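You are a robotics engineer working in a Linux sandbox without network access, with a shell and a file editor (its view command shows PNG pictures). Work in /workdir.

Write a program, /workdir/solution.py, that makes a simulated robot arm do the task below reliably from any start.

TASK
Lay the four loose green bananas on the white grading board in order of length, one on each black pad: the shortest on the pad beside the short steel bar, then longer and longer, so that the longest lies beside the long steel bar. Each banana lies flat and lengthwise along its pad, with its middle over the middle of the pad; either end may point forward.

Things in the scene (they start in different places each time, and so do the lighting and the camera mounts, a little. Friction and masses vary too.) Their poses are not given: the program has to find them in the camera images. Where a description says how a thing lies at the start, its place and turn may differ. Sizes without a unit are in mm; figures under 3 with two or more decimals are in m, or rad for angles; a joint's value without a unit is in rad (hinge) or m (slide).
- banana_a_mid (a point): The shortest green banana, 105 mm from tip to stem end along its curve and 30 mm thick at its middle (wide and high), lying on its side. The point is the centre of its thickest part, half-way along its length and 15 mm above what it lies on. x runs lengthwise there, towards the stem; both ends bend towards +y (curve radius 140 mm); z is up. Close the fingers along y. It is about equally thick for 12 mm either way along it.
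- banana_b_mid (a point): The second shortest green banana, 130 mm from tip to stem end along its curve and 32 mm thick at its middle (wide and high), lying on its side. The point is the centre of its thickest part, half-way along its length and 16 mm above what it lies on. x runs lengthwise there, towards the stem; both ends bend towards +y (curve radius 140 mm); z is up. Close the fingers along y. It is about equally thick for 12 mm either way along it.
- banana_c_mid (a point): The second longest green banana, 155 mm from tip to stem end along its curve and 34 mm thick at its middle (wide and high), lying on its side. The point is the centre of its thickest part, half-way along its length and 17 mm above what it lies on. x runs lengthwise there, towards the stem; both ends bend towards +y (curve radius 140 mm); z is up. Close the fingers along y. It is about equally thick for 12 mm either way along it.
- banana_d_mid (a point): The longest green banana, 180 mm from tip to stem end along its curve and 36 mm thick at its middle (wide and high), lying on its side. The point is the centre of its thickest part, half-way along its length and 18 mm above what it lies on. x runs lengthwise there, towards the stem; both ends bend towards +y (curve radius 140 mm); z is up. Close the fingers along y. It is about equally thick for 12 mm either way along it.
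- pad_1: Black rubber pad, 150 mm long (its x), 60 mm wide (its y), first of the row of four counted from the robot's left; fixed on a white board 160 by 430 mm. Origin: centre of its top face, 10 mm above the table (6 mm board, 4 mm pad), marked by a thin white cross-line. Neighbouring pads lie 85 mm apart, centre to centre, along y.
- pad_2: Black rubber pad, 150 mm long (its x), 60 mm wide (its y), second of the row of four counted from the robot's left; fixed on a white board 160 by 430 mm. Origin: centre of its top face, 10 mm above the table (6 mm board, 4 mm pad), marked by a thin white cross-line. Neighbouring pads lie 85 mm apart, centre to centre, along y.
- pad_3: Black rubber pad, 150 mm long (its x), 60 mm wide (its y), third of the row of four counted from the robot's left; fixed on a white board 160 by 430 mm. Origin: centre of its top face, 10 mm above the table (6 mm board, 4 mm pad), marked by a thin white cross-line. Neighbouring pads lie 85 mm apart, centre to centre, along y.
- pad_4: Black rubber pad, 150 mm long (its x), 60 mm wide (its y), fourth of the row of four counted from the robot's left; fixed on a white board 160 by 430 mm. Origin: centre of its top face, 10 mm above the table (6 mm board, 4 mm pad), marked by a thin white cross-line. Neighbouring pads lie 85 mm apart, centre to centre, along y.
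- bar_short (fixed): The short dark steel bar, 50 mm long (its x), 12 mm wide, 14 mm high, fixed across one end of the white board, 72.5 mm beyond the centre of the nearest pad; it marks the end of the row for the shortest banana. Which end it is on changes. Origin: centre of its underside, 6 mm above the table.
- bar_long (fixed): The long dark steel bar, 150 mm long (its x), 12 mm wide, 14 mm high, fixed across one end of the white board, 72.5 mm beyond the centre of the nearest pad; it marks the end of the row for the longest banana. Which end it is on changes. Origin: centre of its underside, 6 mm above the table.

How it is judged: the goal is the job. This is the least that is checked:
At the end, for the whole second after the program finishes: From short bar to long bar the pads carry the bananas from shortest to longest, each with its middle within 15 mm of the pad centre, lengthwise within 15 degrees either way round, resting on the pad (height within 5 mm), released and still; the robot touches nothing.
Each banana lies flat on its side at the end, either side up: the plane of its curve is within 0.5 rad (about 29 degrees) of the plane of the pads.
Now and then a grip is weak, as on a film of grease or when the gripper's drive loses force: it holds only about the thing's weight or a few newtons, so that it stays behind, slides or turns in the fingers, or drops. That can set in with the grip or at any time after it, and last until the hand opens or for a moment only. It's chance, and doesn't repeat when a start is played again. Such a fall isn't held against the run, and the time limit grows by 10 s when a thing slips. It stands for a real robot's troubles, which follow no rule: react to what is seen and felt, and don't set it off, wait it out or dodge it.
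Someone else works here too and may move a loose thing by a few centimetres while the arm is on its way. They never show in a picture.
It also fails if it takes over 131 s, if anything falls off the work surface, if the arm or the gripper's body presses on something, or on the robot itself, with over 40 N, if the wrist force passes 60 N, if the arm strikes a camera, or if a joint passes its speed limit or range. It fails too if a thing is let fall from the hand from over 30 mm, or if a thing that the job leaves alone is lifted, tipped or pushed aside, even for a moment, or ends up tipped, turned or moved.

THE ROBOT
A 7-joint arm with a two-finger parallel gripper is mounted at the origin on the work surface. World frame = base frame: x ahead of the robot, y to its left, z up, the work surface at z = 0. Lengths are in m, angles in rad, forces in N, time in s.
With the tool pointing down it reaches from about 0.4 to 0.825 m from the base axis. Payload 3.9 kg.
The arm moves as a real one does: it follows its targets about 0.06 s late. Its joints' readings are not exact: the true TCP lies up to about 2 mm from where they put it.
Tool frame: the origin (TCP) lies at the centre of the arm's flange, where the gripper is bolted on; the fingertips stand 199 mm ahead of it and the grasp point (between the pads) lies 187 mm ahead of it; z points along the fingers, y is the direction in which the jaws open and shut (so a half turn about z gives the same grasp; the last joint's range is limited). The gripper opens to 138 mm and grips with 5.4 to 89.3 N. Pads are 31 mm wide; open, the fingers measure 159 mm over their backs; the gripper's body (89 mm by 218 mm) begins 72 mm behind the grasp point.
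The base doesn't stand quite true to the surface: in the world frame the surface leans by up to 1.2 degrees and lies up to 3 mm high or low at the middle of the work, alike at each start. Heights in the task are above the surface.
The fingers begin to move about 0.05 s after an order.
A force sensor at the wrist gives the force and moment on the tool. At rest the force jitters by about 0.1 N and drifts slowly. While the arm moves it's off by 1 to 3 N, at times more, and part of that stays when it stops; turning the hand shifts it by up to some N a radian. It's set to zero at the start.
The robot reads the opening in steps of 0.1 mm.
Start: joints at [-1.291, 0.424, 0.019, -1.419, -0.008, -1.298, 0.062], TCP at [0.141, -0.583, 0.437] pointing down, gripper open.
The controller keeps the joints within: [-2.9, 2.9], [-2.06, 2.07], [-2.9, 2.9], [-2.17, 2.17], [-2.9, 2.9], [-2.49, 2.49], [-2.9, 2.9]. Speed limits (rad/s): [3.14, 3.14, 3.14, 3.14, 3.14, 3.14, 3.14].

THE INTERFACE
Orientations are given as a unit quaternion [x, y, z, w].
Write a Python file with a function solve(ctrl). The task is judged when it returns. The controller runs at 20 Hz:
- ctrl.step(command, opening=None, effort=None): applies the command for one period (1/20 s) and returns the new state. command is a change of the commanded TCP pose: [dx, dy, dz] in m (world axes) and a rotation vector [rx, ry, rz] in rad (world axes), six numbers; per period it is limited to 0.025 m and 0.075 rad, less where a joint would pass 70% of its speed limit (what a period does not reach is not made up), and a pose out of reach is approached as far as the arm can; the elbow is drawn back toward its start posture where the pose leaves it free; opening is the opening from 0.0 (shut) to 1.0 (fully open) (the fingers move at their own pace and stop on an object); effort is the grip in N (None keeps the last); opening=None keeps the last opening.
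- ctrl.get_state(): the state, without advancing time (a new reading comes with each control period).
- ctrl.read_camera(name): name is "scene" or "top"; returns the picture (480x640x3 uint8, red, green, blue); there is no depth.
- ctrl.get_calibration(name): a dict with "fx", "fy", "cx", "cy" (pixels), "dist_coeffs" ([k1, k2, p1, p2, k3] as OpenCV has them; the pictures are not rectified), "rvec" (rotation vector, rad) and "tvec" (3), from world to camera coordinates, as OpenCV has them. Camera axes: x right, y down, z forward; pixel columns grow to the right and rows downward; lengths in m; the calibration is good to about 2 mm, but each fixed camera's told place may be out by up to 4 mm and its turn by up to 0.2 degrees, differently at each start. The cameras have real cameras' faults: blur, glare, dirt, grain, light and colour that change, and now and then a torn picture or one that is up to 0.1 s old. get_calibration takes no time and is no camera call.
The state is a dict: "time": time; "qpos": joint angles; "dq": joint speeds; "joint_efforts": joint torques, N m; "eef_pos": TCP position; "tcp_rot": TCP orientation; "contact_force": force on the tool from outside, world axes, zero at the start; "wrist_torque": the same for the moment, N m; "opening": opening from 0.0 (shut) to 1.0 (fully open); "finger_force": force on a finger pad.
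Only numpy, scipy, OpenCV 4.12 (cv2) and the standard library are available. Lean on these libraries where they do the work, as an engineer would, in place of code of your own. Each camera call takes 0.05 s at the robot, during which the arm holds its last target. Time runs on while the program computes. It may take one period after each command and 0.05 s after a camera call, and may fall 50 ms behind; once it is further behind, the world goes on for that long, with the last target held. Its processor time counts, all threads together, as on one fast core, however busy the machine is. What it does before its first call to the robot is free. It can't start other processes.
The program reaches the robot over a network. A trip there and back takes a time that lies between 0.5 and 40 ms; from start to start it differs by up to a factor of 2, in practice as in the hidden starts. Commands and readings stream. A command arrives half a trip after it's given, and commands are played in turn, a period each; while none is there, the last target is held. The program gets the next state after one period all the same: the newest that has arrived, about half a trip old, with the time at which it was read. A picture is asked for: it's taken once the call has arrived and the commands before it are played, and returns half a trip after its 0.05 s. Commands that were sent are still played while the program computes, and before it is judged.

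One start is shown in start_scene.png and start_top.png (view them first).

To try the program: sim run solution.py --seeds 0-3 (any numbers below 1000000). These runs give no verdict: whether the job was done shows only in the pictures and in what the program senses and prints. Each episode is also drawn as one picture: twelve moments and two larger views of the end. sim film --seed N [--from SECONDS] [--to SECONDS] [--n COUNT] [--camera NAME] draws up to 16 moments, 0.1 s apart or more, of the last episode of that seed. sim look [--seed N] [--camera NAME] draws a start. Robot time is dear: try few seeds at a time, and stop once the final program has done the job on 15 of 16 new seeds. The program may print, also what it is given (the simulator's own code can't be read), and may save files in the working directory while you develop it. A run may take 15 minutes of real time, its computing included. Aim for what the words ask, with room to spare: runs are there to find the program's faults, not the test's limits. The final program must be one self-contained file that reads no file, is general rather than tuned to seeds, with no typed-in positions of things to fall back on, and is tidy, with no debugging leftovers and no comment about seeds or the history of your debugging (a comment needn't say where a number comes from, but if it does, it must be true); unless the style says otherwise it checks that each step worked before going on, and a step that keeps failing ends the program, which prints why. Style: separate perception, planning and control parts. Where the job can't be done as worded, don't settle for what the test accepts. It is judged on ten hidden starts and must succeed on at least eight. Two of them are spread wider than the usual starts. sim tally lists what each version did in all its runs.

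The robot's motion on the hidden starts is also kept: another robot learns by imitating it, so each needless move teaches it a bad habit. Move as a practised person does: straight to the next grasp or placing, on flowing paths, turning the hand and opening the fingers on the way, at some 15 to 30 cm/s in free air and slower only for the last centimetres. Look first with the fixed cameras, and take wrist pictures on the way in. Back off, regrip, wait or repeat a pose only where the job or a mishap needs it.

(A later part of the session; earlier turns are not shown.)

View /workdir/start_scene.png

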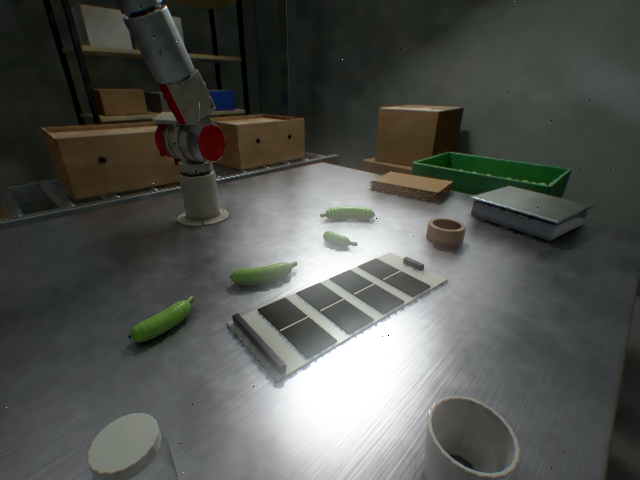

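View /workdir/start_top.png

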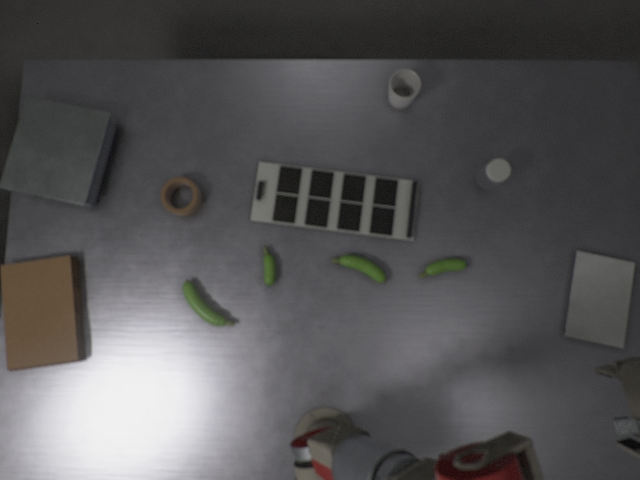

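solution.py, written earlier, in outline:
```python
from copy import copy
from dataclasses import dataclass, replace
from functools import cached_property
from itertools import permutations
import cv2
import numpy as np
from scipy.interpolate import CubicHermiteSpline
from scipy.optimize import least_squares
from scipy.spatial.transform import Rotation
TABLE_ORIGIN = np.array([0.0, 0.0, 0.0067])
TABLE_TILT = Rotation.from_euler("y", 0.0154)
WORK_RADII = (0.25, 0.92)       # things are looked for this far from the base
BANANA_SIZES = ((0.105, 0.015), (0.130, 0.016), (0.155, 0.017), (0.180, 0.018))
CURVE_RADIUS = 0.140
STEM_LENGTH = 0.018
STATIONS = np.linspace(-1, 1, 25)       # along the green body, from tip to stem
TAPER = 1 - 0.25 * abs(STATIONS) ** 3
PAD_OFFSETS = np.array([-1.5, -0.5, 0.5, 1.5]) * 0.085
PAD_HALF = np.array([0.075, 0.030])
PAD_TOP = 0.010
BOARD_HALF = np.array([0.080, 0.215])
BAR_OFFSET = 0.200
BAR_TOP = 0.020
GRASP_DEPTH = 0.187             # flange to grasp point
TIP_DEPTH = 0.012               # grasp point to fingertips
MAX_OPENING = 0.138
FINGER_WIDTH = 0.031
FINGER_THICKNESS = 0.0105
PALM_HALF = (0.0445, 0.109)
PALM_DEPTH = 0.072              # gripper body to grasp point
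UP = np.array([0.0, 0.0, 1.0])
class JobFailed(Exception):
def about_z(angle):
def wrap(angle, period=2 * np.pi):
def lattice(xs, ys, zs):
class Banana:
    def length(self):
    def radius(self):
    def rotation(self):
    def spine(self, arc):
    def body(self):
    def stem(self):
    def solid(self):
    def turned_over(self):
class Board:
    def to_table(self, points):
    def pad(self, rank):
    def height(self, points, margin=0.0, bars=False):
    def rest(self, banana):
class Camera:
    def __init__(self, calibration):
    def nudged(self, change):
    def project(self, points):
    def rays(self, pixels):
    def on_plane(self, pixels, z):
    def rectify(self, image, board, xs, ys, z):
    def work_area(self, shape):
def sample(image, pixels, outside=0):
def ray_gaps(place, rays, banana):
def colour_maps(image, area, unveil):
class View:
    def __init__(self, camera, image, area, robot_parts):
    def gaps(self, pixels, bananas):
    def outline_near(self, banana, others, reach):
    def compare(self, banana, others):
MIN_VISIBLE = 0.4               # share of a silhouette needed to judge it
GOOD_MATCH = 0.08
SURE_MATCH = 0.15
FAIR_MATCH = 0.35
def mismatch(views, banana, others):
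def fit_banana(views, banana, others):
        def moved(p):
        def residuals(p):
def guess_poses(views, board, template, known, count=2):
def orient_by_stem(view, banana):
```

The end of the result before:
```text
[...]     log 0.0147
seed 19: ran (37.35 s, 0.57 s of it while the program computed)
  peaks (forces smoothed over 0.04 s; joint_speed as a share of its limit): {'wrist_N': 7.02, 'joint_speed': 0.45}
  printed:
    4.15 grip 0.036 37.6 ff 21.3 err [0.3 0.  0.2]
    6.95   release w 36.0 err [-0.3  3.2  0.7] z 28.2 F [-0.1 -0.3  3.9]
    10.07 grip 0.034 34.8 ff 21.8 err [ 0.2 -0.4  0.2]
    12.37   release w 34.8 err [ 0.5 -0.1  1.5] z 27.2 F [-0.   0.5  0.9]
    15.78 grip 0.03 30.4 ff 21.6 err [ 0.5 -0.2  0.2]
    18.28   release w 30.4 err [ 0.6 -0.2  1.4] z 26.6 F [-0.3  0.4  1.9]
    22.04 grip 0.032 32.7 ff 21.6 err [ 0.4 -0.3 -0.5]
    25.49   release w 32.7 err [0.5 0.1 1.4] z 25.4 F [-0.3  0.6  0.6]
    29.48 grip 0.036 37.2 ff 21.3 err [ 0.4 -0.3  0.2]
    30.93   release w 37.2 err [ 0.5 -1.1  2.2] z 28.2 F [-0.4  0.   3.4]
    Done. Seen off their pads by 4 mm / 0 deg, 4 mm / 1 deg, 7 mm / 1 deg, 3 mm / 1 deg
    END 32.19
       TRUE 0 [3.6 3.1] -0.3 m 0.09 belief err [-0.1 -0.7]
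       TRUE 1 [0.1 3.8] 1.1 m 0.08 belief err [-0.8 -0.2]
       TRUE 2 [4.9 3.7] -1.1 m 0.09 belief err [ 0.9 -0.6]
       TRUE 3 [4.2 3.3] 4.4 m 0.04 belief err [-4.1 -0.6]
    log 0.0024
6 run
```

```bash
cd /workdir; sim film --seed 16 --from 3.6 --to 11 --n 16; python3 - <<'E'
import pickle
from solution import *
d=pickle.load(open('runs/0.0335.pkl','rb'))
for l in d['log'][55:200]: s=l[2];print(round(s['time'],2),(l[3]*1e3).round(0),round(s['opening']*138,1),round(s['finger_force'],1),s['contact_force'].round(1),s['wrist_torque'].round(2))
rows=[]
for k in('0.0201','0.0147','0.0238'):
    d=pickle.load(open(f'runs/{k}.pkl','rb'));c=Camera(d['cal']['top']);c.place=d['cams']['top'][0];c.rotation=Rotation.from_quat(d['cams']['top'][1])
    im=np.median([p[1] for p in d['pics'][-3:]],0).astype('u1');ar=c.work_area((480,640));V=View(c,im,ar,[]);g=colour_maps(im,ar,0)[0];b=Board(*d['board'])
    f=lambda x:c.rectify(x,b,np.arange(-.11,.11,.0006),np.arange(-.2,.2,.0006),.027)
    o=f(im[:,:,::-1].copy());cv2.drawContours(o,cv2.findContours((f(V.green*np.float32(1))>.5).astype('u1'),0,1)[0],-1,(0,0,255))
    gg=colour_maps(im,ar,0)[0];sm=cv2.GaussianBlur(im.astype('f4'),(5,5),.8);u=sm[...,1]-sm[...,2]
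    rows.append(np.hstack([o]+[cv2.applyColorMap((np.clip(f(x)/f(x).max(),0,1)*255).astype('u1'),cv2.COLORMAP_TURBO) for x in(g,u)]))
cv2.imwrite('a.png',np.vstack(rows))
E
```

View /workdir/a.png

```text
picture: /workdir/pics/part_0_16.png
3.44 [ 355. -365.   17.] 66.0 0.0 [0.9 0.6 0. ] [ 0.06 -0.08  0.01]
3.49 [ 355. -365.   16.] 66.0 0.0 [ 0.7  0.2 -0.2] [ 0.05 -0.08  0.01]
3.54 [ 355. -365.   16.] 66.0 0.0 [ 1.   0.6 -0.1] [ 0.06 -0.08  0.  ]
3.59 [ 355. -365.   16.] 61.6 0.0 [0.5 0.6 0.1] [ 0.06 -0.05 -0.  ]
3.64 [ 355. -365.   16.] 51.1 0.0 [0.4 0.2 0.1] [ 0.06 -0.07  0.01]
3.69 [ 355. -365.   16.] 38.6 0.0 [ 0.3  0.4 -0. ] [ 0.05 -0.07  0.01]
3.74 [ 355. -365.   16.] 32.7 21.9 [1.5 1.3 2.1] [ 0.22 -0.23 -0.01]
3.79 [ 355. -365.   16.] 32.7 21.9 [1.7 0.7 3.2] [ 0.19 -0.31 -0.01]
3.84 [ 355. -365.   16.] 32.7 21.9 [2.3 0.4 3.5] [ 0.11 -0.38 -0.01]
3.89 [ 355. -365.   16.] 32.7 21.9 [ 1.3 -0.3  1.3] [-0.12 -0.24  0.01]
3.94 [ 355. -365.   18.] 32.7 21.9 [ 0.6  0.1 -1.1] [ 0.02 -0.1   0.01]
3.99 [ 355. -365.   22.] 32.7 21.9 [ 0.   0.  -4.1] [ 0.03 -0.06 -0.01]
4.04 [ 355. -365.   29.] 32.7 21.9 [-0.7  0.9 -4. ] [ 0.05 -0.05 -0.  ]
4.09 [ 355. -365.   38.] 32.7 21.9 [ 0.1  1.2 -2.4] [ 0.06 -0.07  0.  ]
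4.14 [ 356. -365.   49.] 32.7 21.9 [-0.1 -0.1 -1.8] [ 0.01 -0.07  0.  ]
4.19 [ 357. -365.   60.] 32.7 21.9 [ 0.3 -0.8 -0.7] [ 0.01 -0.05 -0.  ]
4.24 [ 360. -364.   71.] 32.7 21.9 [-0.8  0.3 -0.3] [ 0.01 -0.03  0.01]
4.29 [ 363. -363.   82.] 32.7 21.9 [-0.4  0.1 -1. ] [ 0.02 -0.    0.01]
4.34 [ 368. -361.   93.] 32.7 21.9 [ 0.2  0.3 -0.1] [ 0.02 -0.03  0.  ]
4.39 [ 375. -359.  102.] 32.7 21.9 [-1.   0.5  0.3] [ 0.02 -0.03 -0.01]
4.44 [ 383. -356.  109.] 32.7 21.9 [-0.7  0.3  1.2] [0.03 0.   0.01]
4.49 [ 392. -353.  113.] 32.7 21.9 [-0.7 -1.  -0.4] [-0.01 -0.03  0.01]
4.54 [ 403. -348.  115.] 32.7 21.9 [ 0.9 -0.   1. ] [-0.   -0.03 -0.  ]
4.59 [ 414. -344.  115.] 32.7 21.9 [ 0.2 -1.1 -0.2] [-0.04 -0.03 -0.01]
4.64 [ 426. -338.  115.] 32.7 16.6 [-0.7 -0.5 -1.2] [ 0.01 -0.06 -0.01]
4.69 [ 437. -333.  115.] 32.8 9.4 [ 0.1 -0.7 -0.8] [ 0.   -0.05  0.  ]
4.74 [ 449. -327.  115.] 32.4 8.7 [-0.4  0.6 -0.7] [-0.04 -0.13 -0.01]
4.79 [ 461. -320.  115.] 32.0 8.7 [ 0.6  0.4 -0. ] [-0.03 -0.02  0.01]
4.84 [ 472. -314.  115.] 23.4 21.7 [-0.2 -0.1 -5.6] [ 0.05 -0.21  0.01]
4.89 [ 484. -306.  115.] 23.3 21.6 [ 0.7 -0.5 -1.8] [-0.02 -0.08  0.01]
4.94 [ 495. -299.  115.] 23.3 21.6 [ 1.1 -0.3 -0.7] [ 0.02 -0.08  0.01]
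4.99 [ 506. -291.  115.] 23.3 21.6 [ 0.2 -0.9 -1.9] [-0.02 -0.06  0.  ]
5.04 [ 517. -283.  115.] 23.3 21.6 [ 1.1 -0.6 -1.4] [ 0.01 -0.09  0.01]
5.09 [ 528. -275.  115.] 23.3 21.6 [ 0.7  1.3 -1.5] [ 0.02 -0.08 -0.  ]
5.14 [ 539. -266.  115.] 23.3 21.6 [ 1.3  0.1 -0.3] [ 0.01 -0.09  0.01]
5.19 [ 550. -257.  115.] 23.3 21.6 [ 0.4 -0.3 -0.9] [-0.   -0.05  0.07]
5.24 [ 560. -247.  115.] 23.3 21.6 [-0.2 -0.3 -0.4] [-0.02 -0.06  0.01]
5.29 [ 571. -238.  115.] 23.3 21.6 [ 0.   0.4 -1.8] [ 0.01 -0.08  0.  ]
5.34 [ 581. -227.  115.] 23.3 21.6 [-0.3  1.  -0.7] [ 0.01 -0.1   0.02]
5.39 [ 591. -217.  115.] 23.3 21.6 [ 0.  -0.4 -2.6] [ 0.01 -0.1   0.01]
5.44 [ 601. -206.  115.] 23.3 21.6 [-0.2  1.1 -1.5] [ 0.02 -0.09  0.01]
5.49 [ 611. -196.  115.] 23.3 21.6 [ 0.4  0.  -1.4] [ 0.02 -0.11  0.01]
5.54 [ 620. -185.  115.] 23.3 21.6 [ 0.4  0.5 -0.9] [ 0.04 -0.11  0.01]
5.59 [ 628. -174.  115.] 23.3 21.6 [ 0.6 -0.  -1.1] [ 0.04 -0.12  0.01]
5.64 [ 636. -164.  115.] 23.3 21.6 [ 0.3 -0.  -1. ] [ 0.05 -0.12 -0.  ]
5.69 [ 643. -154.  115.] 23.3 21.6 [ 0.9  0.8 -1.4] [ 0.04 -0.12 -0.01]
5.74 [ 650. -144.  115.] 23.3 21.6 [ 1.3  0.4 -0.9] [ 0.04 -0.11 -0.  ]
5.79 [ 656. -135.  115.] 23.3 21.6 [ 0.3  0.2 -1.1] [ 0.04 -0.09  0.01]
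5.84 [ 661. -127.  114.] 23.3 21.6 [ 1.2  0.3 -0.8] [ 0.04 -0.1   0.01]
5.89 [ 666. -120.  111.] 23.3 21.6 [ 0.7  0.4 -0.6] [ 0.01 -0.12  0.02]
5.94 [ 670. -113.  108.] 23.3 21.6 [ 1.   2.2 -0.9] [ 0.19 -0.17 -0.01]
5.99 [ 673. -108.  104.] 23.3 22.1 [0.5 0.8 3.4] [-0.41 -0.17  0.13]
6.04 [ 676. -103.  100.] 23.3 22.4 [ 1.7 -3.8  6.9] [-1.   -0.11  0.14]
6.09 [678. -99.  94.] 23.3 27.3 [ 4.1 -2.7 12.2] [-1.01 -0.42  0.19]
6.14 [680. -95.  89.] 23.3 31.3 [ 6.6 -2.9 12.9] [-0.53 -0.77  0.05]
6.19 [ 680. -103.   99.] 23.3 23.3 [-0.1 -1.2  2.6] [-0.49  0.02  0.12]
6.24 [ 680. -103.   98.] 23.3 24.7 [ 1.  -0.1  5.8] [-0.35 -0.04  0.07]
6.29 [ 681. -102.   96.] 23.1 25.7 [1.9 1.1 8.3] [ 0.46 -0.13 -0.02]
6.34 [ 681. -100.   92.] 23.1 27.8 [ 2.1 -0.4 11.5] [ 0.25 -0.06 -0.01]
6.39 [682. -97.  88.] 23.1 31.5 [ 6.3 -1.5 12.1] [-0.09 -0.6  -0.  ]
6.44 [ 683. -109.   97.] 23.1 23.6 [ 1.6 -1.3  2.5] [-0.52  0.12  0.05]
6.49 [ 683. -109.   97.] 23.1 22.5 [1.  2.8 2.9] [ 0.76 -0.09 -0.01]
6.54 [ 683. -109.   99.] 23.0 24.6 [2.6 2.4 1.3] [ 0.74 -0.22 -0.14]
6.59 [ 682. -110.  102.] 23.0 23.1 [ 1.4  1.6 -0.1] [ 0.32 -0.24 -0.04]
6.64 [ 681. -111.  107.] 23.0 23.2 [ 1.3  1.9 -3. ] [ 0.17 -0.17 -0.01]
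6.69 [ 680. -114.  111.] 23.0 23.3 [ 0.2  1.4 -2.8] [ 0.12 -0.06  0.01]
6.74 [ 677. -118.  114.] 23.0 23.3 [-0.2  1.1 -1.8] [ 0.1  -0.05 -0.01]
6.79 [ 674. -124.  115.] 23.0 23.3 [0.6 1.  0.4] [ 0.12 -0.05  0.  ]
6.84 [ 669. -131.  115.] 23.0 23.3 [3.  0.7 0.8] [ 0.09 -0.28 -0.  ]
6.89 [ 663. -140.  115.] 23.0 23.3 [ 1.   0.8 -0.6] [ 0.1  -0.1  -0.01]
6.94 [ 656. -149.  115.] 23.0 23.2 [ 1.   0.4 -0.9] [ 0.09 -0.15 -0.  ]
6.99 [ 648. -160.  115.] 23.0 23.2 [ 1.8  1.3 -1.1] [ 0.09 -0.13  0.01]
7.04 [ 639. -172.  115.] 23.0 23.2 [ 1.2  1.3 -2.2] [ 0.06 -0.14  0.01]
7.09 [ 630. -183.  115.] 23.0 23.2 [ 1.2  0.5 -1.8] [ 0.03 -0.11 -0.01]
7.14 [ 620. -195.  115.] 23.0 23.2 [ 0.8  1.4 -1.6] [ 0.03 -0.08  0.  ]
7.19 [ 610. -206.  115.] 23.0 23.2 [ 0.   0.8 -1.6] [ 0.04 -0.1   0.  ]
7.24 [ 600. -217.  115.] 23.0 23.2 [ 0.1 -0.2 -1.5] [ 0.04 -0.09 -0.  ]
7.29 [ 590. -227.  115.] 23.0 23.2 [ 0.7 -0.3 -0.9] [ 0.03 -0.11 -0.  ]
7.34 [ 579. -237.  115.] 23.0 23.2 [ 0.6  0.5 -0.7] [ 0.04 -0.09 -0.01]
7.39 [ 569. -247.  115.] 23.0 23.3 [ 1.1 -2.1 -0.7] [-0.16 -0.03  0.02]
7.44 [ 558. -257.  115.] 23.0 23.2 [ 0.1 -0.6 -1.8] [-0.01 -0.04  0.  ]
7.49 [ 547. -266.  115.] 23.0 23.2 [ 0.4  0.  -0.8] [ 0.04 -0.12 -0.  ]
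7.54 [ 536. -274.  115.] 23.0 23.2 [-0.6  0.  -1.4] [ 0.05 -0.11  0.  ]
7.59 [ 525. -283.  115.] 23.0 23.2 [ 0.  -0.1 -0.8] [ 0.04 -0.1   0.  ]
7.64 [ 513. -291.  115.] 23.0 23.2 [ 0.6  0.8 -0.9] [ 0.04 -0.09 -0.  ]
7.69 [ 502. -299.  115.] 23.0 23.2 [ 1.5 -0.1 -2.1] [ 0.01 -0.08 -0.  ]
7.74 [ 491. -306.  115.] 23.0 23.2 [ 1.8 -0.4 -1.9] [ 0.02 -0.08  0.  ]
7.79 [ 479. -313.  115.] 23.0 23.2 [-0.1  0.1 -1.3] [ 0.02 -0.09 -0.  ]
7.84 [ 467. -319.  115.] 23.0 23.2 [ 0.5 -0.5 -1.1] [ 0.02 -0.08 -0.  ]
7.89 [ 456. -326.  115.] 23.0 23.2 [ 0.5  0.2 -1.1] [ 0.02 -0.07  0.01]
7.94 [ 445. -331.  115.] 23.0 23.2 [ 0.4  0.1 -1.9] [ 0.01 -0.07  0.01]
7.99 [ 434. -336.  115.] 23.0 23.3 [-0.   0.2 -1.5] [ 0.01 -0.06  0.  ]
8.04 [ 424. -341.  115.] 23.0 23.3 [ 0.6 -0.6 -1.3] [ 0.02 -0.05  0.01]
8.09 [ 414. -345.  115.] 23.0 23.3 [ 0.4  0.3 -2. ] [ 0.03 -0.05 -0.  ]
8.14 [ 405. -349.  115.] 23.0 23.3 [-0.4  1.  -0.7] [ 0.03 -0.03  0.01]
8.19 [ 397. -352.  113.] 23.0 23.3 [ 0.7 -0.7  0.5] [ 0.03 -0.03  0.  ]
8.24 [ 389. -355.  111.] 23.0 23.3 [-0.  -0.9 -0.2] [ 0.01 -0.04  0.  ]
8.29 [ 383. -357.  107.] 23.0 23.3 [-0.2 -0.1 -0.1] [ 0.03 -0.04  0.  ]
8.34 [ 377. -359.  103.] 23.0 23.3 [-0.8 -0.1 -0.7] [ 0.02 -0.03 -0.01]
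8.39 [ 372. -360.   98.] 23.0 23.3 [-0.3 -0.9 -0.4] [-0.   -0.01 -0.  ]
8.44 [ 367. -362.   92.] 23.0 23.3 [-0.3  0.1  0. ] [ 0.01 -0.02 -0.  ]
8.49 [ 364. -363.   86.] 23.0 23.2 [-0.3  0.6 -1.2] [ 0.05 -0.06  0.01]
8.54 [ 361. -364.   80.] 23.0 31.4 [ 3.2  2.7 13.2] [ 0.99 -0.26 -0.19]
8.59 [ 359. -364.   74.] 23.0 34.3 [ 5.2  1.7 14.7] [ 0.75 -0.27 -0.17]
8.64 [ 361. -368.   88.] 23.4 6.6 [ 1.1  0.7 -1.9] [ 0.11 -0.05  0.01]
8.69 [ 361. -368.   88.] 23.3 7.5 [0.8 2.5 2.4] [ 0.4  -0.06 -0.09]
8.74 [ 361. -368.   88.] 23.3 7.9 [2.6 0.5 2.5] [ 0.39 -0.21 -0.07]
8.79 [ 361. -368.   88.] 23.1 7.2 [0.6 1.1 1.5] [ 0.21 -0.04 -0.01]
8.84 [ 361. -368.   86.] 23.3 8.2 [1.  0.9 1.2] [ 0.29  0.03 -0.04]
8.89 [ 361. -368.   85.] 23.3 8.6 [-0.1  1.8  2.4] [ 0.44  0.19 -0.06]
8.94 [ 361. -368.   83.] 23.1 8.5 [1.4 1.7 3.6] [ 0.49 -0.06 -0.08]
8.99 [ 361. -368.   82.] 23.1 8.4 [2.7 1.7 5. ] [ 0.54 -0.28 -0.12]
9.04 [ 361. -368.   80.] 23.0 11.3 [4.4 3.4 6.9] [ 0.67 -0.48 -0.12]
9.09 [ 361. -368.   79.] 23.1 10.0 [4.1 3.8 8.1] [ 0.75 -0.61 -0.15]
9.14 [ 361. -368.   77.] 23.0 9.3 [2.9 1.8 4.1] [ 0.34 -0.32 -0.06]
9.19 [ 361. -368.   76.] 23.0 9.7 [2.9 0.3 4.8] [ 0.13 -0.46 -0.04]
9.24 [ 361. -368.   74.] 23.0 10.0 [ 3.5 -0.   4.9] [ 0.08 -0.48 -0.03]
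9.29 [ 361. -368.   73.] 23.0 9.8 [2.8 0.5 3.4] [ 0.11 -0.34 -0.01]
9.34 [ 361. -368.   71.] 23.0 10.0 [2.2 0.4 4. ] [ 0.1  -0.29  0.  ]
9.39 [ 361. -368.   70.] 23.0 10.4 [2.3 0.4 3.4] [ 0.06 -0.29 -0.01]
9.44 [ 361. -368.   68.] 23.0 10.6 [2.5 0.8 3.9] [ 0.03 -0.28  0.  ]
9.49 [ 361. -368.   67.] 23.0 10.5 [2.3 0.1 3.8] [ 0.02 -0.26  0.01]
9.54 [ 361. -368.   65.] 23.0 10.1 [2.5 0.6 3.5] [ 0.02 -0.23  0.01]
9.59 [ 361. -368.   64.] 22.8 9.0 [2.2 0.5 2.8] [ 0.03 -0.21  0.01]
9.64 [ 361. -368.   62.] 22.8 7.8 [2.  0.4 1.9] [ 0.03 -0.19  0.01]
9.69 [ 361. -368.   61.] 22.6 6.4 [1.2 0.5 1.5] [ 0.03 -0.15  0.01]
9.74 [ 361. -368.   59.] 21.2 1.7 [0.6 0.8 1.4] [-0.08 -0.24  0.02]
9.79 [ 361. -368.   58.] 7.5 0.0 [ 0.8  0.3 -0.2] [ 0.03 -0.08  0.01]
9.84 [ 361. -368.   56.] 2.6 0.0 [ 0.8  0.4 -0.7] [ 0.06 -0.05 -0.  ]
9.89 [ 361. -368.   56.] 0.9 0.0 [ 0.5  0.7 -0.3] [ 0.06 -0.05  0.01]
9.94 [ 361. -368.   56.] 0.5 0.0 [0.7 0.5 0.9] [ 0.04 -0.06 -0.  ]
9.99 [ 361. -368.   56.] 0.5 0.0 [ 0.9  0.4 -0.6] [ 0.02 -0.1   0.  ]
10.04 [ 361. -368.   56.] 0.5 0.0 [ 0.5  0.6 -0.1] [ 0.06 -0.05  0.01]
10.09 [ 361. -368.   56.] 0.5 0.0 [-0.3 -0.8 -0.2] [-0.07  0.03 -0.02]
10.14 [ 361. -368.   57.] 5.0 0.0 [ 0.7  1.2 -0. ] [ 0.08 -0.06  0.  ]
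10.19 [ 361. -368.   58.] 15.3 0.0 [ 1.   0.6 -0.3] [ 0.02 -0.09  0.01]
10.24 [ 359. -367.   59.] 27.8 0.0 [ 1.1  0.  -1.7] [ 0.02 -0.12  0.01]
10.29 [ 358. -366.   62.] 41.1 0.0 [ 0.4  0.5 -0.5] [ 0.06 -0.07 -0.  ]
10.34 [ 357. -366.   63.] 54.6 0.0 [0.5 0.6 0.5] [ 0.05 -0.04  0.02]
10.39 [ 356. -365.   64.] 62.0 0.0 [-0.1  0.5  0.3] [ 0.03 -0.03  0.01]
10.44 [ 355. -365.   64.] 64.7 0.0 [ 0.3  0.9 -0.1] [ 0.05 -0.05  0.  ]
10.49 [ 355. -365.   64.] 65.5 0.0 [ 0.4  0.8 -0. ] [ 0.06 -0.06  0.  ]
10.67 [ 355. -365.   64.] 66.0 0.0 [ 0.6  0.4 -0. ] [ 0.04 -0.06  0.01]
10.72 [ 355. -365.   64.] 66.0 0.0 [0.9 0.7 0.3] [ 0.06 -0.08  0.01]
10.77 [ 354. -365.   64.] 66.0 0.0 [ 1.8 -0.1 -0.5] [-0.01 -0.17  0.  ]
```

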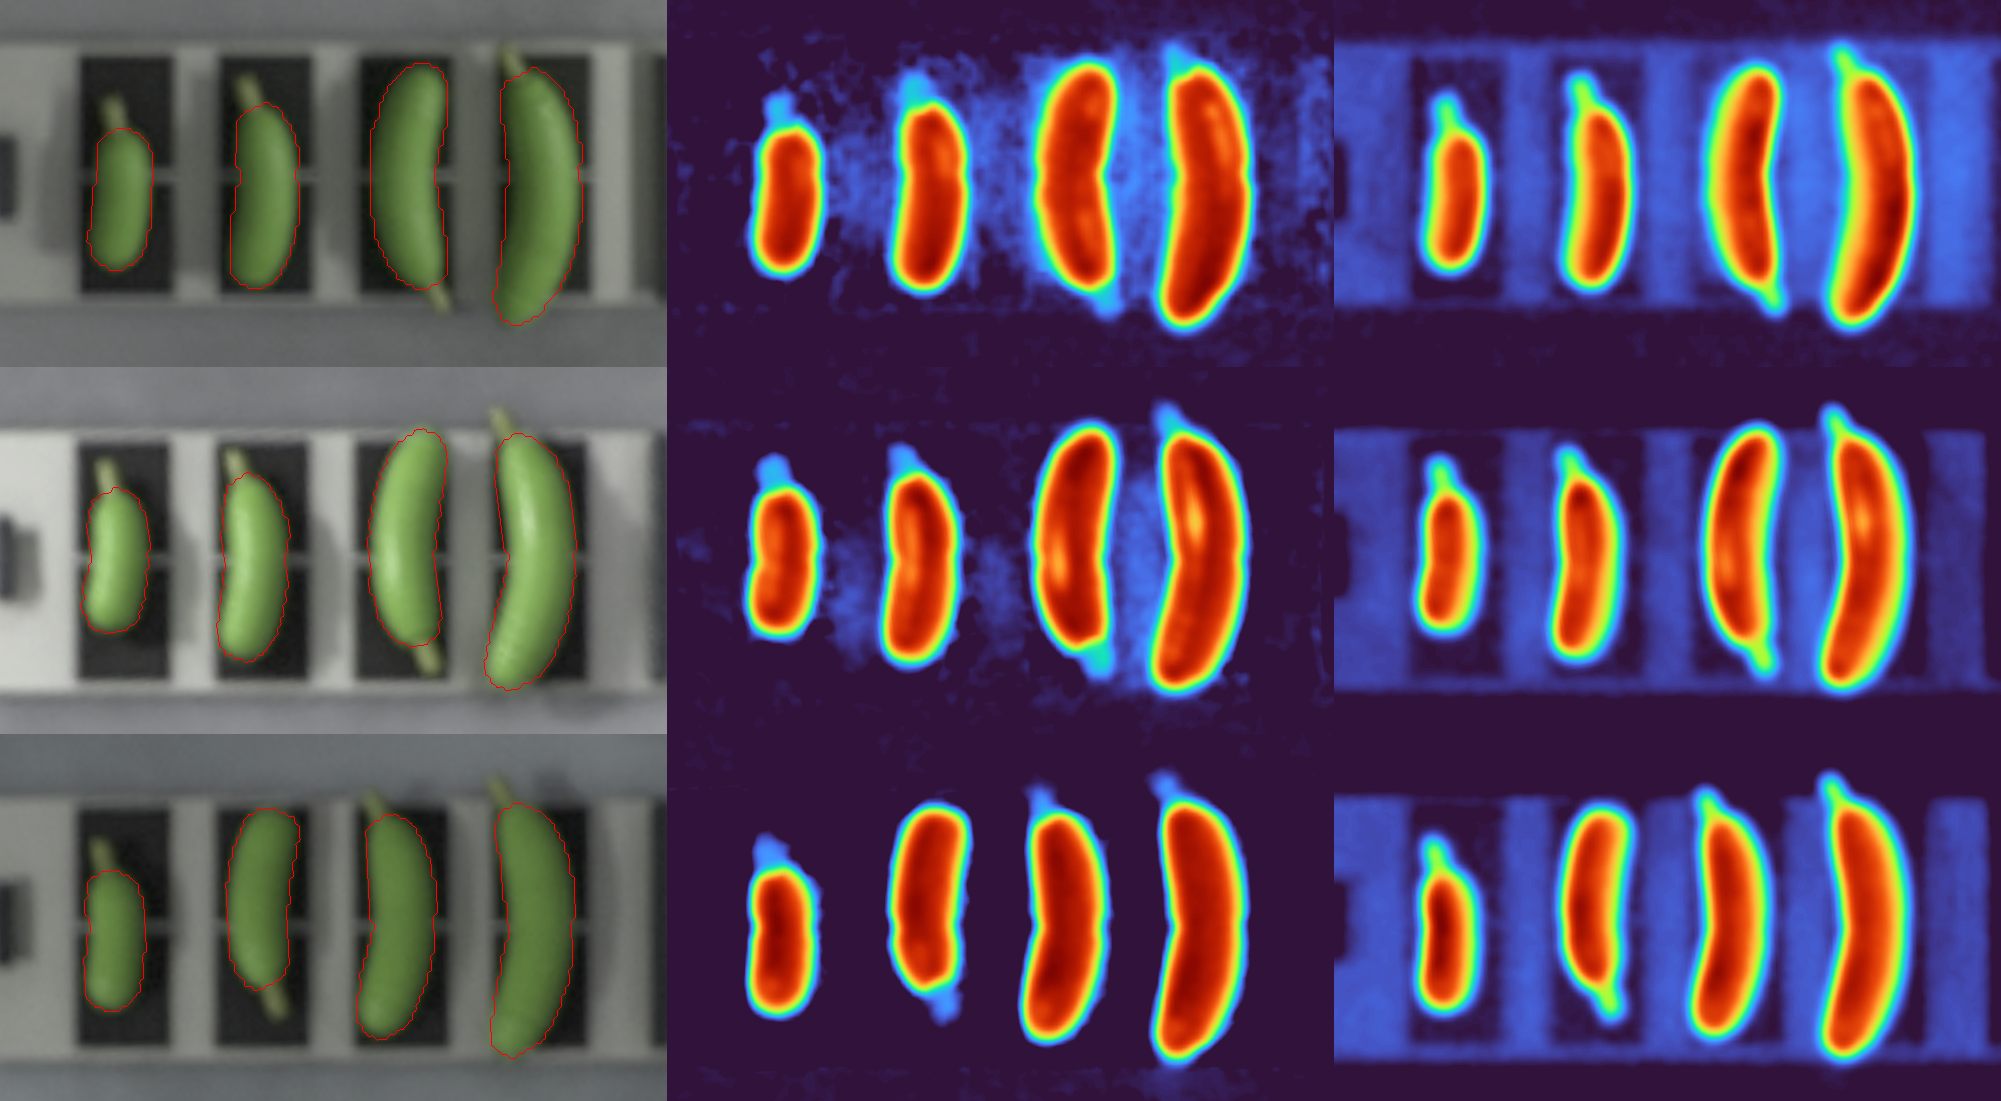

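View /workdir/pics/part_0_16.png

```bash
cd /workdir; sed -n '/^# Control/,$p' solution.py
```

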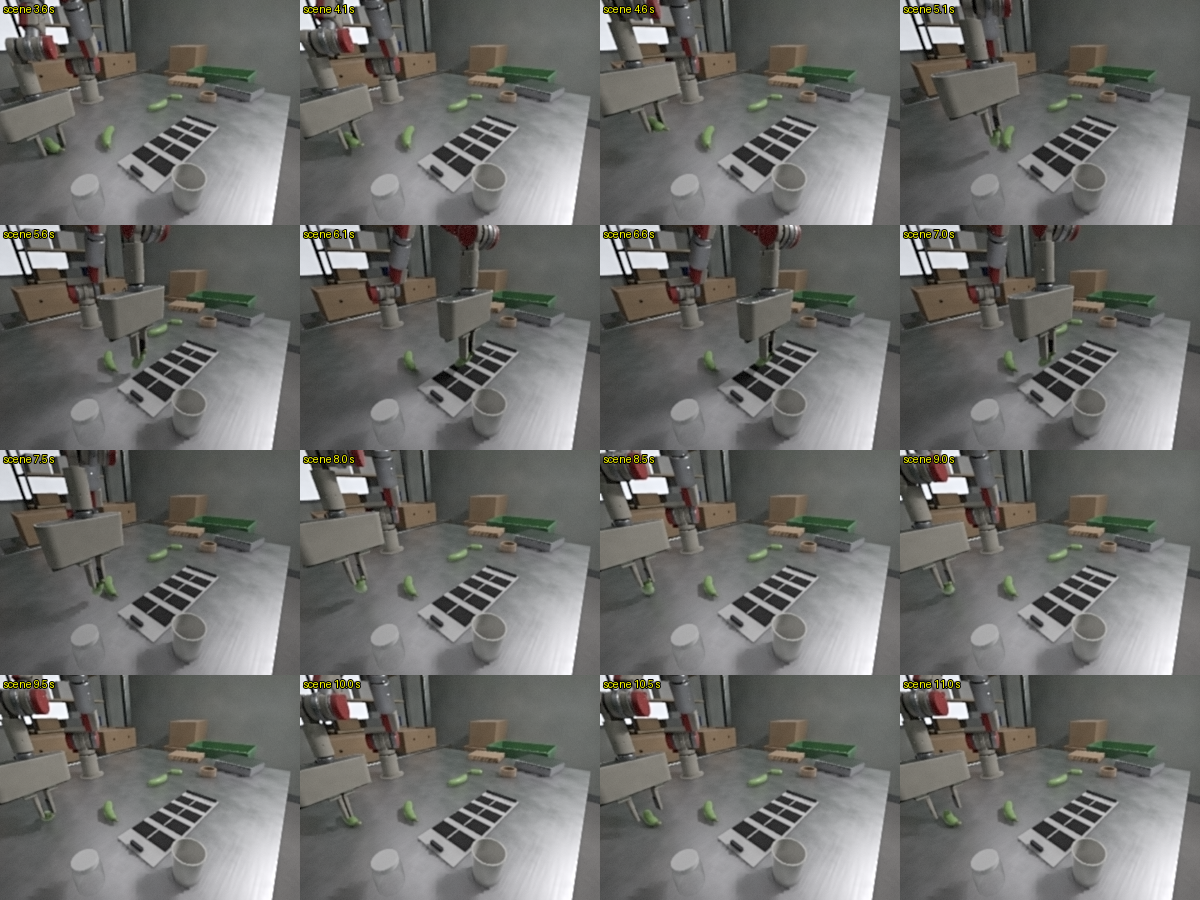

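```text
# Control
# =============================================================================

PERIOD = 0.05
START_FLANGE = np.array([0.141, -0.583, 0.437])     # the robot's start pose, pointing down
TRAVEL_SPEED = 0.28
TURN_SPEED = 1.3
APPROACH_SPEED = 0.07
CREEP_SPEED = 0.015
TRAVEL_HEIGHT = 0.115           # of the grasp point; a carried banana clears the clutter
GRIP_FORCE = 22.0
LIGHT_GRIP = 6.0
BUMP_FORCE = 12.0
TOUCH_FORCE = 5.0


class Dropped(Exception):
    """The fingers have closed further than the carried banana would let them."""


def ease(t, duration, ramp_up, ramp_down):
    """Progress from 0 to 1: smooth speeding up, a steady part and smooth slowing down."""
    ramp_up, ramp_down = np.array([ramp_up, ramp_down]) * min(1.0, duration / (ramp_up + ramp_down))

    def distance(time, ramp):
        u = np.clip(time / ramp, 0, 1)
        return ramp * (u ** 3 - u ** 4 / 2) + np.maximum(time - ramp, 0)

    return ((distance(t, ramp_up) - distance(t - duration + ramp_down, ramp_down))
            / (duration - (ramp_up + ramp_down) / 2))


def ticks(duration):
    return np.arange(1, np.ceil(duration / PERIOD - 1e-6) + 1) * PERIOD


class Arm:
    """Moves the hand in the table frame and watches the wrist force and the grip."""

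    def __init__(self, ctrl):
        self.ctrl = ctrl
        self.state = ctrl.get_state()
        self.target = self._start_command()
        self.velocity = np.zeros(3)
        self.forces = [self.state["contact_force"]]
        self.held_width = None

    def _start_command(self):
        """The pose that is commanded at the start; the arm at rest sags a little from it."""
        hand = self.measured()
        if np.linalg.norm(self.state["eef_pos"] - START_FLANGE) > 0.01:
            return hand
        rotation = TABLE_TILT.inv() * Rotation.from_euler("ZX", [hand.yaw, np.pi])
        flange = TABLE_TILT.inv().apply(START_FLANGE - TABLE_ORIGIN)
        return Pose(flange + rotation.apply(GRASP_DEPTH * UP), rotation)

    def measured(self):
        rotation = TABLE_TILT.inv() * Rotation.from_quat(self.state["tcp_rot"])
        flange = TABLE_TILT.inv().apply(self.state["eef_pos"] - TABLE_ORIGIN)
        return Pose(flange + rotation.apply(GRASP_DEPTH * UP), rotation)

    @property
    def width(self):
        return self.state["opening"] * MAX_OPENING

    def resting_force(self):
        return np.median(self.forces[-15:], axis=0)

    def parts(self):
        """Rough convex pieces of the robot, to tell what it hides from a camera."""
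        self.state = self.ctrl.get_state()
        hand, half = self.measured(), self.width / 2
        boxes = [lattice([-PALM_HALF[0], PALM_HALF[0]], [-PALM_HALF[1], PALM_HALF[1]],
                         [-GRASP_DEPTH, 0.006 - PALM_DEPTH])]
        boxes += [lattice([-FINGER_WIDTH / 2, FINGER_WIDTH / 2], [side * half, side * (half + FINGER_THICKNESS)],
                          [-PALM_DEPTH, TIP_DEPTH]) for side in (-1, 1)]
        pieces = [hand.point + hand.rotation.apply(box) for box in boxes]
        base, shoulder = self.state["qpos"][:2]
        joints = [(hand.point - hand.rotation.apply(GRASP_DEPTH * UP), 0.035),
                  (hand.point - hand.rotation.apply(WRIST_TO_GRASP * UP), 0.055),
                  (about_z(base).apply([0.45 * np.sin(shoulder), 0.0, 0.33 + 0.45 * np.cos(shoulder)]), 0.085),
                  (0.33 * UP, 0.07)]
        cubes = [centre + size * about_z(base).apply(lattice(*[[-1, 1]] * 3)) for centre, size in joints]
        return pieces + [np.vstack(pair) for pair in zip(cubes, cubes[1:])]

    def _step(self, pose, width=None, effort=None):
        old, new = (p.point - p.rotation.apply(GRASP_DEPTH * UP) for p in (self.target, pose))
        turn = (pose.rotation * self.target.rotation.inv()).as_rotvec()
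        self.state = self.ctrl.step(TABLE_TILT.apply([new - old, turn]).ravel(), effort=effort,
                                    opening=None if width is None else width / MAX_OPENING)
        self.velocity = (pose.point - self.target.point) / PERIOD
        self.target = pose
        self.forces.append(self.state["contact_force"])
        if self.held_width is not None and self.width < self.held_width - 0.012:
            self.held_width = None
            raise Dropped

    def _stop_at_contact(self):
        self._step(Pose(self.measured().point, self.target.rotation))

    def brake(self):
        velocity, rotation = self.velocity, self.target.rotation
        for share in (0.85, 0.6, 0.35, 0.15, 0.0):
            self._step(Pose(self.target.point + share * PERIOD * velocity * [1, 1, velocity[2] > 0], rotation))

    def travel(self, goal, width=None, height=TRAVEL_HEIGHT, end_speed=0.0):
        """Rise, swing round the base and come down to the goal in one arc.

        Arrives sinking at end_speed.  Returns False if the hand bumped into something.
        """
        start = self.target
        z0, z1 = start.point[2], goal.point[2]
        (r0, a0), (r1, a1) = ((np.hypot(*p.point[:2]), azimuth(p.point)) for p in (start, goal))
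        distance = np.hypot(r1 - r0, (a1 - a0) * (r0 + r1) / 2)
        twist = wrap(goal.yaw - a1) + a1 - wrap(start.yaw - a0) - a0
        tilt = (goal.rotation * (about_z(twist) * start.rotation).inv()).as_rotvec()
        peak = max(z0, z1, height if distance > 0.06 else 0.0)

        rise_time = 0.3 + (peak - z0) / 0.22
        delay = min(0.2, 3 * (peak - z0))
        swing_time = max(distance / TRAVEL_SPEED + min(0.85, 0.3 + 10 * distance), abs(twist) / TURN_SPEED + 0.35)
        end = delay + swing_time
        sink_time = min(0.3 + (peak - z1) / 0.15, end)
        sink = CubicHermiteSpline([end - sink_time, end], [0.0, z1 - peak], [0.0, -end_speed * (peak > z1)])

        for t in ticks(max(end, rise_time)):
            baseline = self.resting_force()
            u, v = ease(t - delay, swing_time, 0.6, 1.1), ease(t - delay, swing_time, 0.35, 0.35)
            r, a = r0 + u * (r1 - r0), a0 + u * (a1 - a0)
            z = z0 + (peak - z0) * ease(t, rise_time, 0.3, 0.3) + sink(np.clip(t, end - sink_time, end))
            z -= end_speed * max(0.0, t - end) * (peak > z1)
            rotation = Rotation.from_rotvec(v * tilt) * about_z(v * twist) * start.rotation
            self._step(Pose(np.array([r * np.cos(a), r * np.sin(a), z]), rotation), width if t > 2 * delay else None)
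            if t > delay and np.linalg.norm(self.forces[-1] - baseline) > BUMP_FORCE:
                self._stop_at_contact()
                return False
        return True

    def lower(self, goal, baseline, width=None, end_speed=0.0, max_sway=np.inf):
        """Go down the last centimetres to the goal.  Returns False if stopped by a touch."""
        start, way = self.target, goal.point - self.target.point
        duration = ticks(abs(way[2]) / APPROACH_SPEED + 0.15)[-1]
        sink = CubicHermiteSpline([0, duration], [0.0, way[2]], [min(self.velocity[2], 0.0), -end_speed])
        turn = (goal.rotation * start.rotation.inv()).as_rotvec()
        t, patience = 0.0, 0.8
        while t < duration - 1e-6:
            # The base sways for a moment after a swing: go slowly near the goal while it does.
            sway = np.linalg.norm((self.measured().point - self.target.point)[:2])
            wait = patience > 0 and sway > max_sway and self.target.point[2] < goal.point[2] + 0.010
            patience -= wait * PERIOD
            t = min(t + PERIOD * (0.2 if wait else 1.0), duration)
            u = ease(t, min(duration, 0.4), 0.2, 0.2)
            point = start.point + np.r_[u * way[:2], sink(t)]
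            self._step(Pose(point, Rotation.from_rotvec(u * turn) * start.rotation), width)
            if self.forces[-1][2] - baseline[2] > TOUCH_FORCE:
                self._stop_at_contact()
                return False
        return True

    def press(self, floor, force, baseline, speed=CREEP_SPEED):
        """Creep down until the force is felt.  Returns False if the floor height comes first."""
        while self.forces[-1][2] - baseline[2] < force:
            if self.target.point[2] <= floor:
                return False
            self._step(self.target.raised(-speed * PERIOD))
        return True

    def grip(self, thickness):
        """Close the fingers.  Returns whether they hold something about this thick."""
        for t in ticks(1.2):
            before = self.width
            self._step(self.target, 0.0, GRIP_FORCE)
            if t > 0.15 and abs(self.width - before) < 0.0004:
                break
        if abs(self.width - thickness) < 0.007:
            self.held_width = self.width
        return self.held_width is not None

    def ease_grip(self):
        for _ in ticks(0.15):
            self._step(self.target, effort=LIGHT_GRIP)

    def release(self, width):
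        """Open the fingers to this width.  Returns whether they got there."""
        self.held_width = None
        for _ in ticks(1.0):
            self._step(self.target, width, GRIP_FORCE)
            if self.width > width - 0.005:
                return True
        return False


# =============================================================================
# The job
# =============================================================================

HOVER = 0.048                   # above the grasp; the fingertips are clear of the banana
LOOK_HEIGHT = 0.17
MAX_TRIES = 7                   # per banana
TIME_LIMIT = 120.0


class Job:
    def __init__(self, ctrl):
        self.scene = Scene(ctrl)
        self.arm = Arm(ctrl)
        self.spare_spots = []

    def run(self):
        self.survey()
        tries = [0] * len(BANANA_SIZES)
        while True:
            move = self.next_move()
            if move is None:
                self.check_result()
                move = self.next_move()
                if move is None:
                    return
            rank = move[0].rank
            if tries[rank] >= 2 and rank not in self.scene.trusted:
                self.look_from_aside(rank, move[0].mid)
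                continue
            tries[rank] += 1
            if tries[rank] > MAX_TRIES or self.arm.state["time"] > TIME_LIMIT:
                raise JobFailed(f"banana {rank + 1} is still not on its pad after {tries[rank] - 1} tries")
            self.shift(*move)

    def survey(self):
        for _ in range(4):
            missing = self.scene.survey(self.arm.parts())
            if missing is None:
                self.spare_spots = [(b.mid - b.radius * UP, b.yaw) for b in self.scene.bananas]
                return
        raise JobFailed(f"cannot find {missing}")

    def next_move(self):
        return plan_next(self.scene.board, self.scene.bananas, self.arm.target, self.spare_spots)

    def shift(self, banana, spot, axis):
        """Move one banana to a spot.  After a mishap the scene is brought up to date."""
        grasp = self.reach_for(banana.rank)
        banana = self.scene.bananas[banana.rank]
        if grasp is None or not spot_is_free(banana, grasp.pose, spot, axis, without(self.scene.bananas, banana)):
            return self.arm.brake()
        if not self.take(banana, grasp):
            return self.look_from_aside(banana.rank, banana.mid)
        held_at = self.arm.target
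        try:
            if not self.lay(*plan_placing(banana, held_at, spot, axis)):
                print(f"banana {banana.rank + 1}: something is in the way, putting it back")
                if not self.lay(banana, held_at):
                    raise JobFailed(f"cannot set banana {banana.rank + 1} down")
                self.look_from_aside(banana.rank, spot)
        except Dropped:
            where = self.arm.measured().point
            self.arm.brake()
            self.scene.assume(banana)
            if np.linalg.norm(where - held_at.point) < 0.07:
                print(f"banana {banana.rank + 1}: slipped out at the lift")
            else:
                print(f"banana {banana.rank + 1}: dropped on the way")
                self.scene.assume(self.scene.board.rest(replace(banana, mid=where)))
                self.look_from_aside(banana.rank, where)

    def reach_for(self, rank):
        """Bring the hand over a banana, following it if it has been moved.  Returns the grasp."""
        scene, arm = self.scene, self.arm

        def plan():
            banana = scene.bananas[rank]
            return plan_grasp(scene.board, banana, without(scene.bananas, banana), arm.target.yaw)

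        grasp = plan()
        for _ in range(4):
            aim = grasp.pose
            if not arm.travel(aim.raised(HOVER), grasp.width, end_speed=APPROACH_SPEED):
                print(f"banana {rank + 1}: bumped into something on the way to it")
                self.look_from_aside(rank, aim.point)
                return None
            scene.glance(arm.parts())
            if rank in scene.unchecked:
                self.look_from_aside(rank, aim.point)
                return None
            grasp = plan()
            if (np.linalg.norm(grasp.pose.point - aim.point) < 0.010
                    and (grasp.pose.rotation * aim.rotation.inv()).magnitude() < 0.2):
                return grasp
            print(f"banana {rank + 1}: has moved, following it")
        return None

    def take(self, banana, grasp):
        """Lower the fingers round the banana and grip it."""
        arm = self.arm
        arm.lower(grasp.pose, arm.resting_force(), grasp.width)
        if arm.target.point[2] > grasp.pose.point[2] + 0.005:
            print(f"banana {banana.rank + 1}: the fingers landed on something")
            return False
        if not arm.grip(2 * banana.radius):
            print(f"banana {banana.rank + 1}: not between the fingers")
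            arm.release(grasp.width)
            return False
        return True

    def lay(self, laid, pose):
        """Carry the banana, lower it until it rests and let go.  False if it cannot get down."""
        arm, level = self.arm, pose.point[2]
        for height in (TRAVEL_HEIGHT, LOOK_HEIGHT):
            free = arm.travel(pose.raised(0.03), height=height, end_speed=APPROACH_SPEED)
            if free or np.linalg.norm((arm.target.point - pose.point)[:2]) < 0.01:
                break
        else:
            return False
        baseline = arm.resting_force()
        if free and arm.lower(pose.raised(0.001), baseline, end_speed=CREEP_SPEED, max_sway=0.004):
            arm.press(level - 0.004, 1.5, baseline)
        if arm.target.point[2] > level + 0.005:
            # It has slid or turned in the fingers: a light grip lets it settle flat.
            print(f"banana {laid.rank + 1}: touched down early, easing it flat")
            arm.ease_grip()
            arm.press(level + 0.001, BUMP_FORCE, baseline, speed=0.03)
            if arm.target.point[2] > level + 0.014:
                arm.grip(2 * laid.radius)
                return False

        others = without(self.scene.bananas, laid)
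        room = room_from_above(finger_tips(pose, arm.width), others)
        self.scene.assume(laid)
        if not arm.release(arm.width + 2 * np.clip(room - 0.002, 0.004, RELEASE_GAP)):
            raise JobFailed("the fingers do not open")
        return True

    def look_from_aside(self, rank, where):
        """Swing the arm out of the top camera's way and find a banana again."""
        self.scene.unchecked.add(rank)
        side = 1 if azimuth(where) < 0.5 else -1
        for swing in (0.6 * side, -0.7 * side, 1.0 * side):
            angle = np.clip(azimuth(where) + swing, -1.3, 1.3)
            yaw = angle + np.clip(wrap(self.arm.target.yaw - angle), -1.5, 1.5)
            self.arm.travel(hand_pose(about_z(angle).apply([0.55, 0.0, LOOK_HEIGHT]), yaw))
            for _ in range(2):
                self.scene.inspect(self.arm.parts())
                if rank not in self.scene.unchecked:
                    return
        raise JobFailed(f"cannot find banana {rank + 1}")

    def check_result(self):
        """Lift the hand clear and see that every banana lies where it was put."""
        scene, arm = self.scene, self.arm
        arm.travel(arm.target.raised(max(0.0, LOOK_HEIGHT - arm.target.point[2])))
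        scene.unchecked |= {b.rank for b in scene.bananas}
        for _ in range(2):
            if scene.unchecked:
                scene.glance(arm.parts())
        while scene.unchecked:
            rank = min(scene.unchecked)
            self.look_from_aside(rank, scene.bananas[rank].mid)


def solve(ctrl):
    job = Job(ctrl)
    try:
        job.run()
    except JobFailed as failure:
        print(f"Stopped: {failure}.")
        return
    errors = [placing_error(job.scene.board, banana) for banana in job.scene.bananas]
    print("Done. Seen off their pads by", ", ".join(f"{1000 * d:.0f} mm / {np.degrees(a):.0f} deg" for d, a in errors))
```

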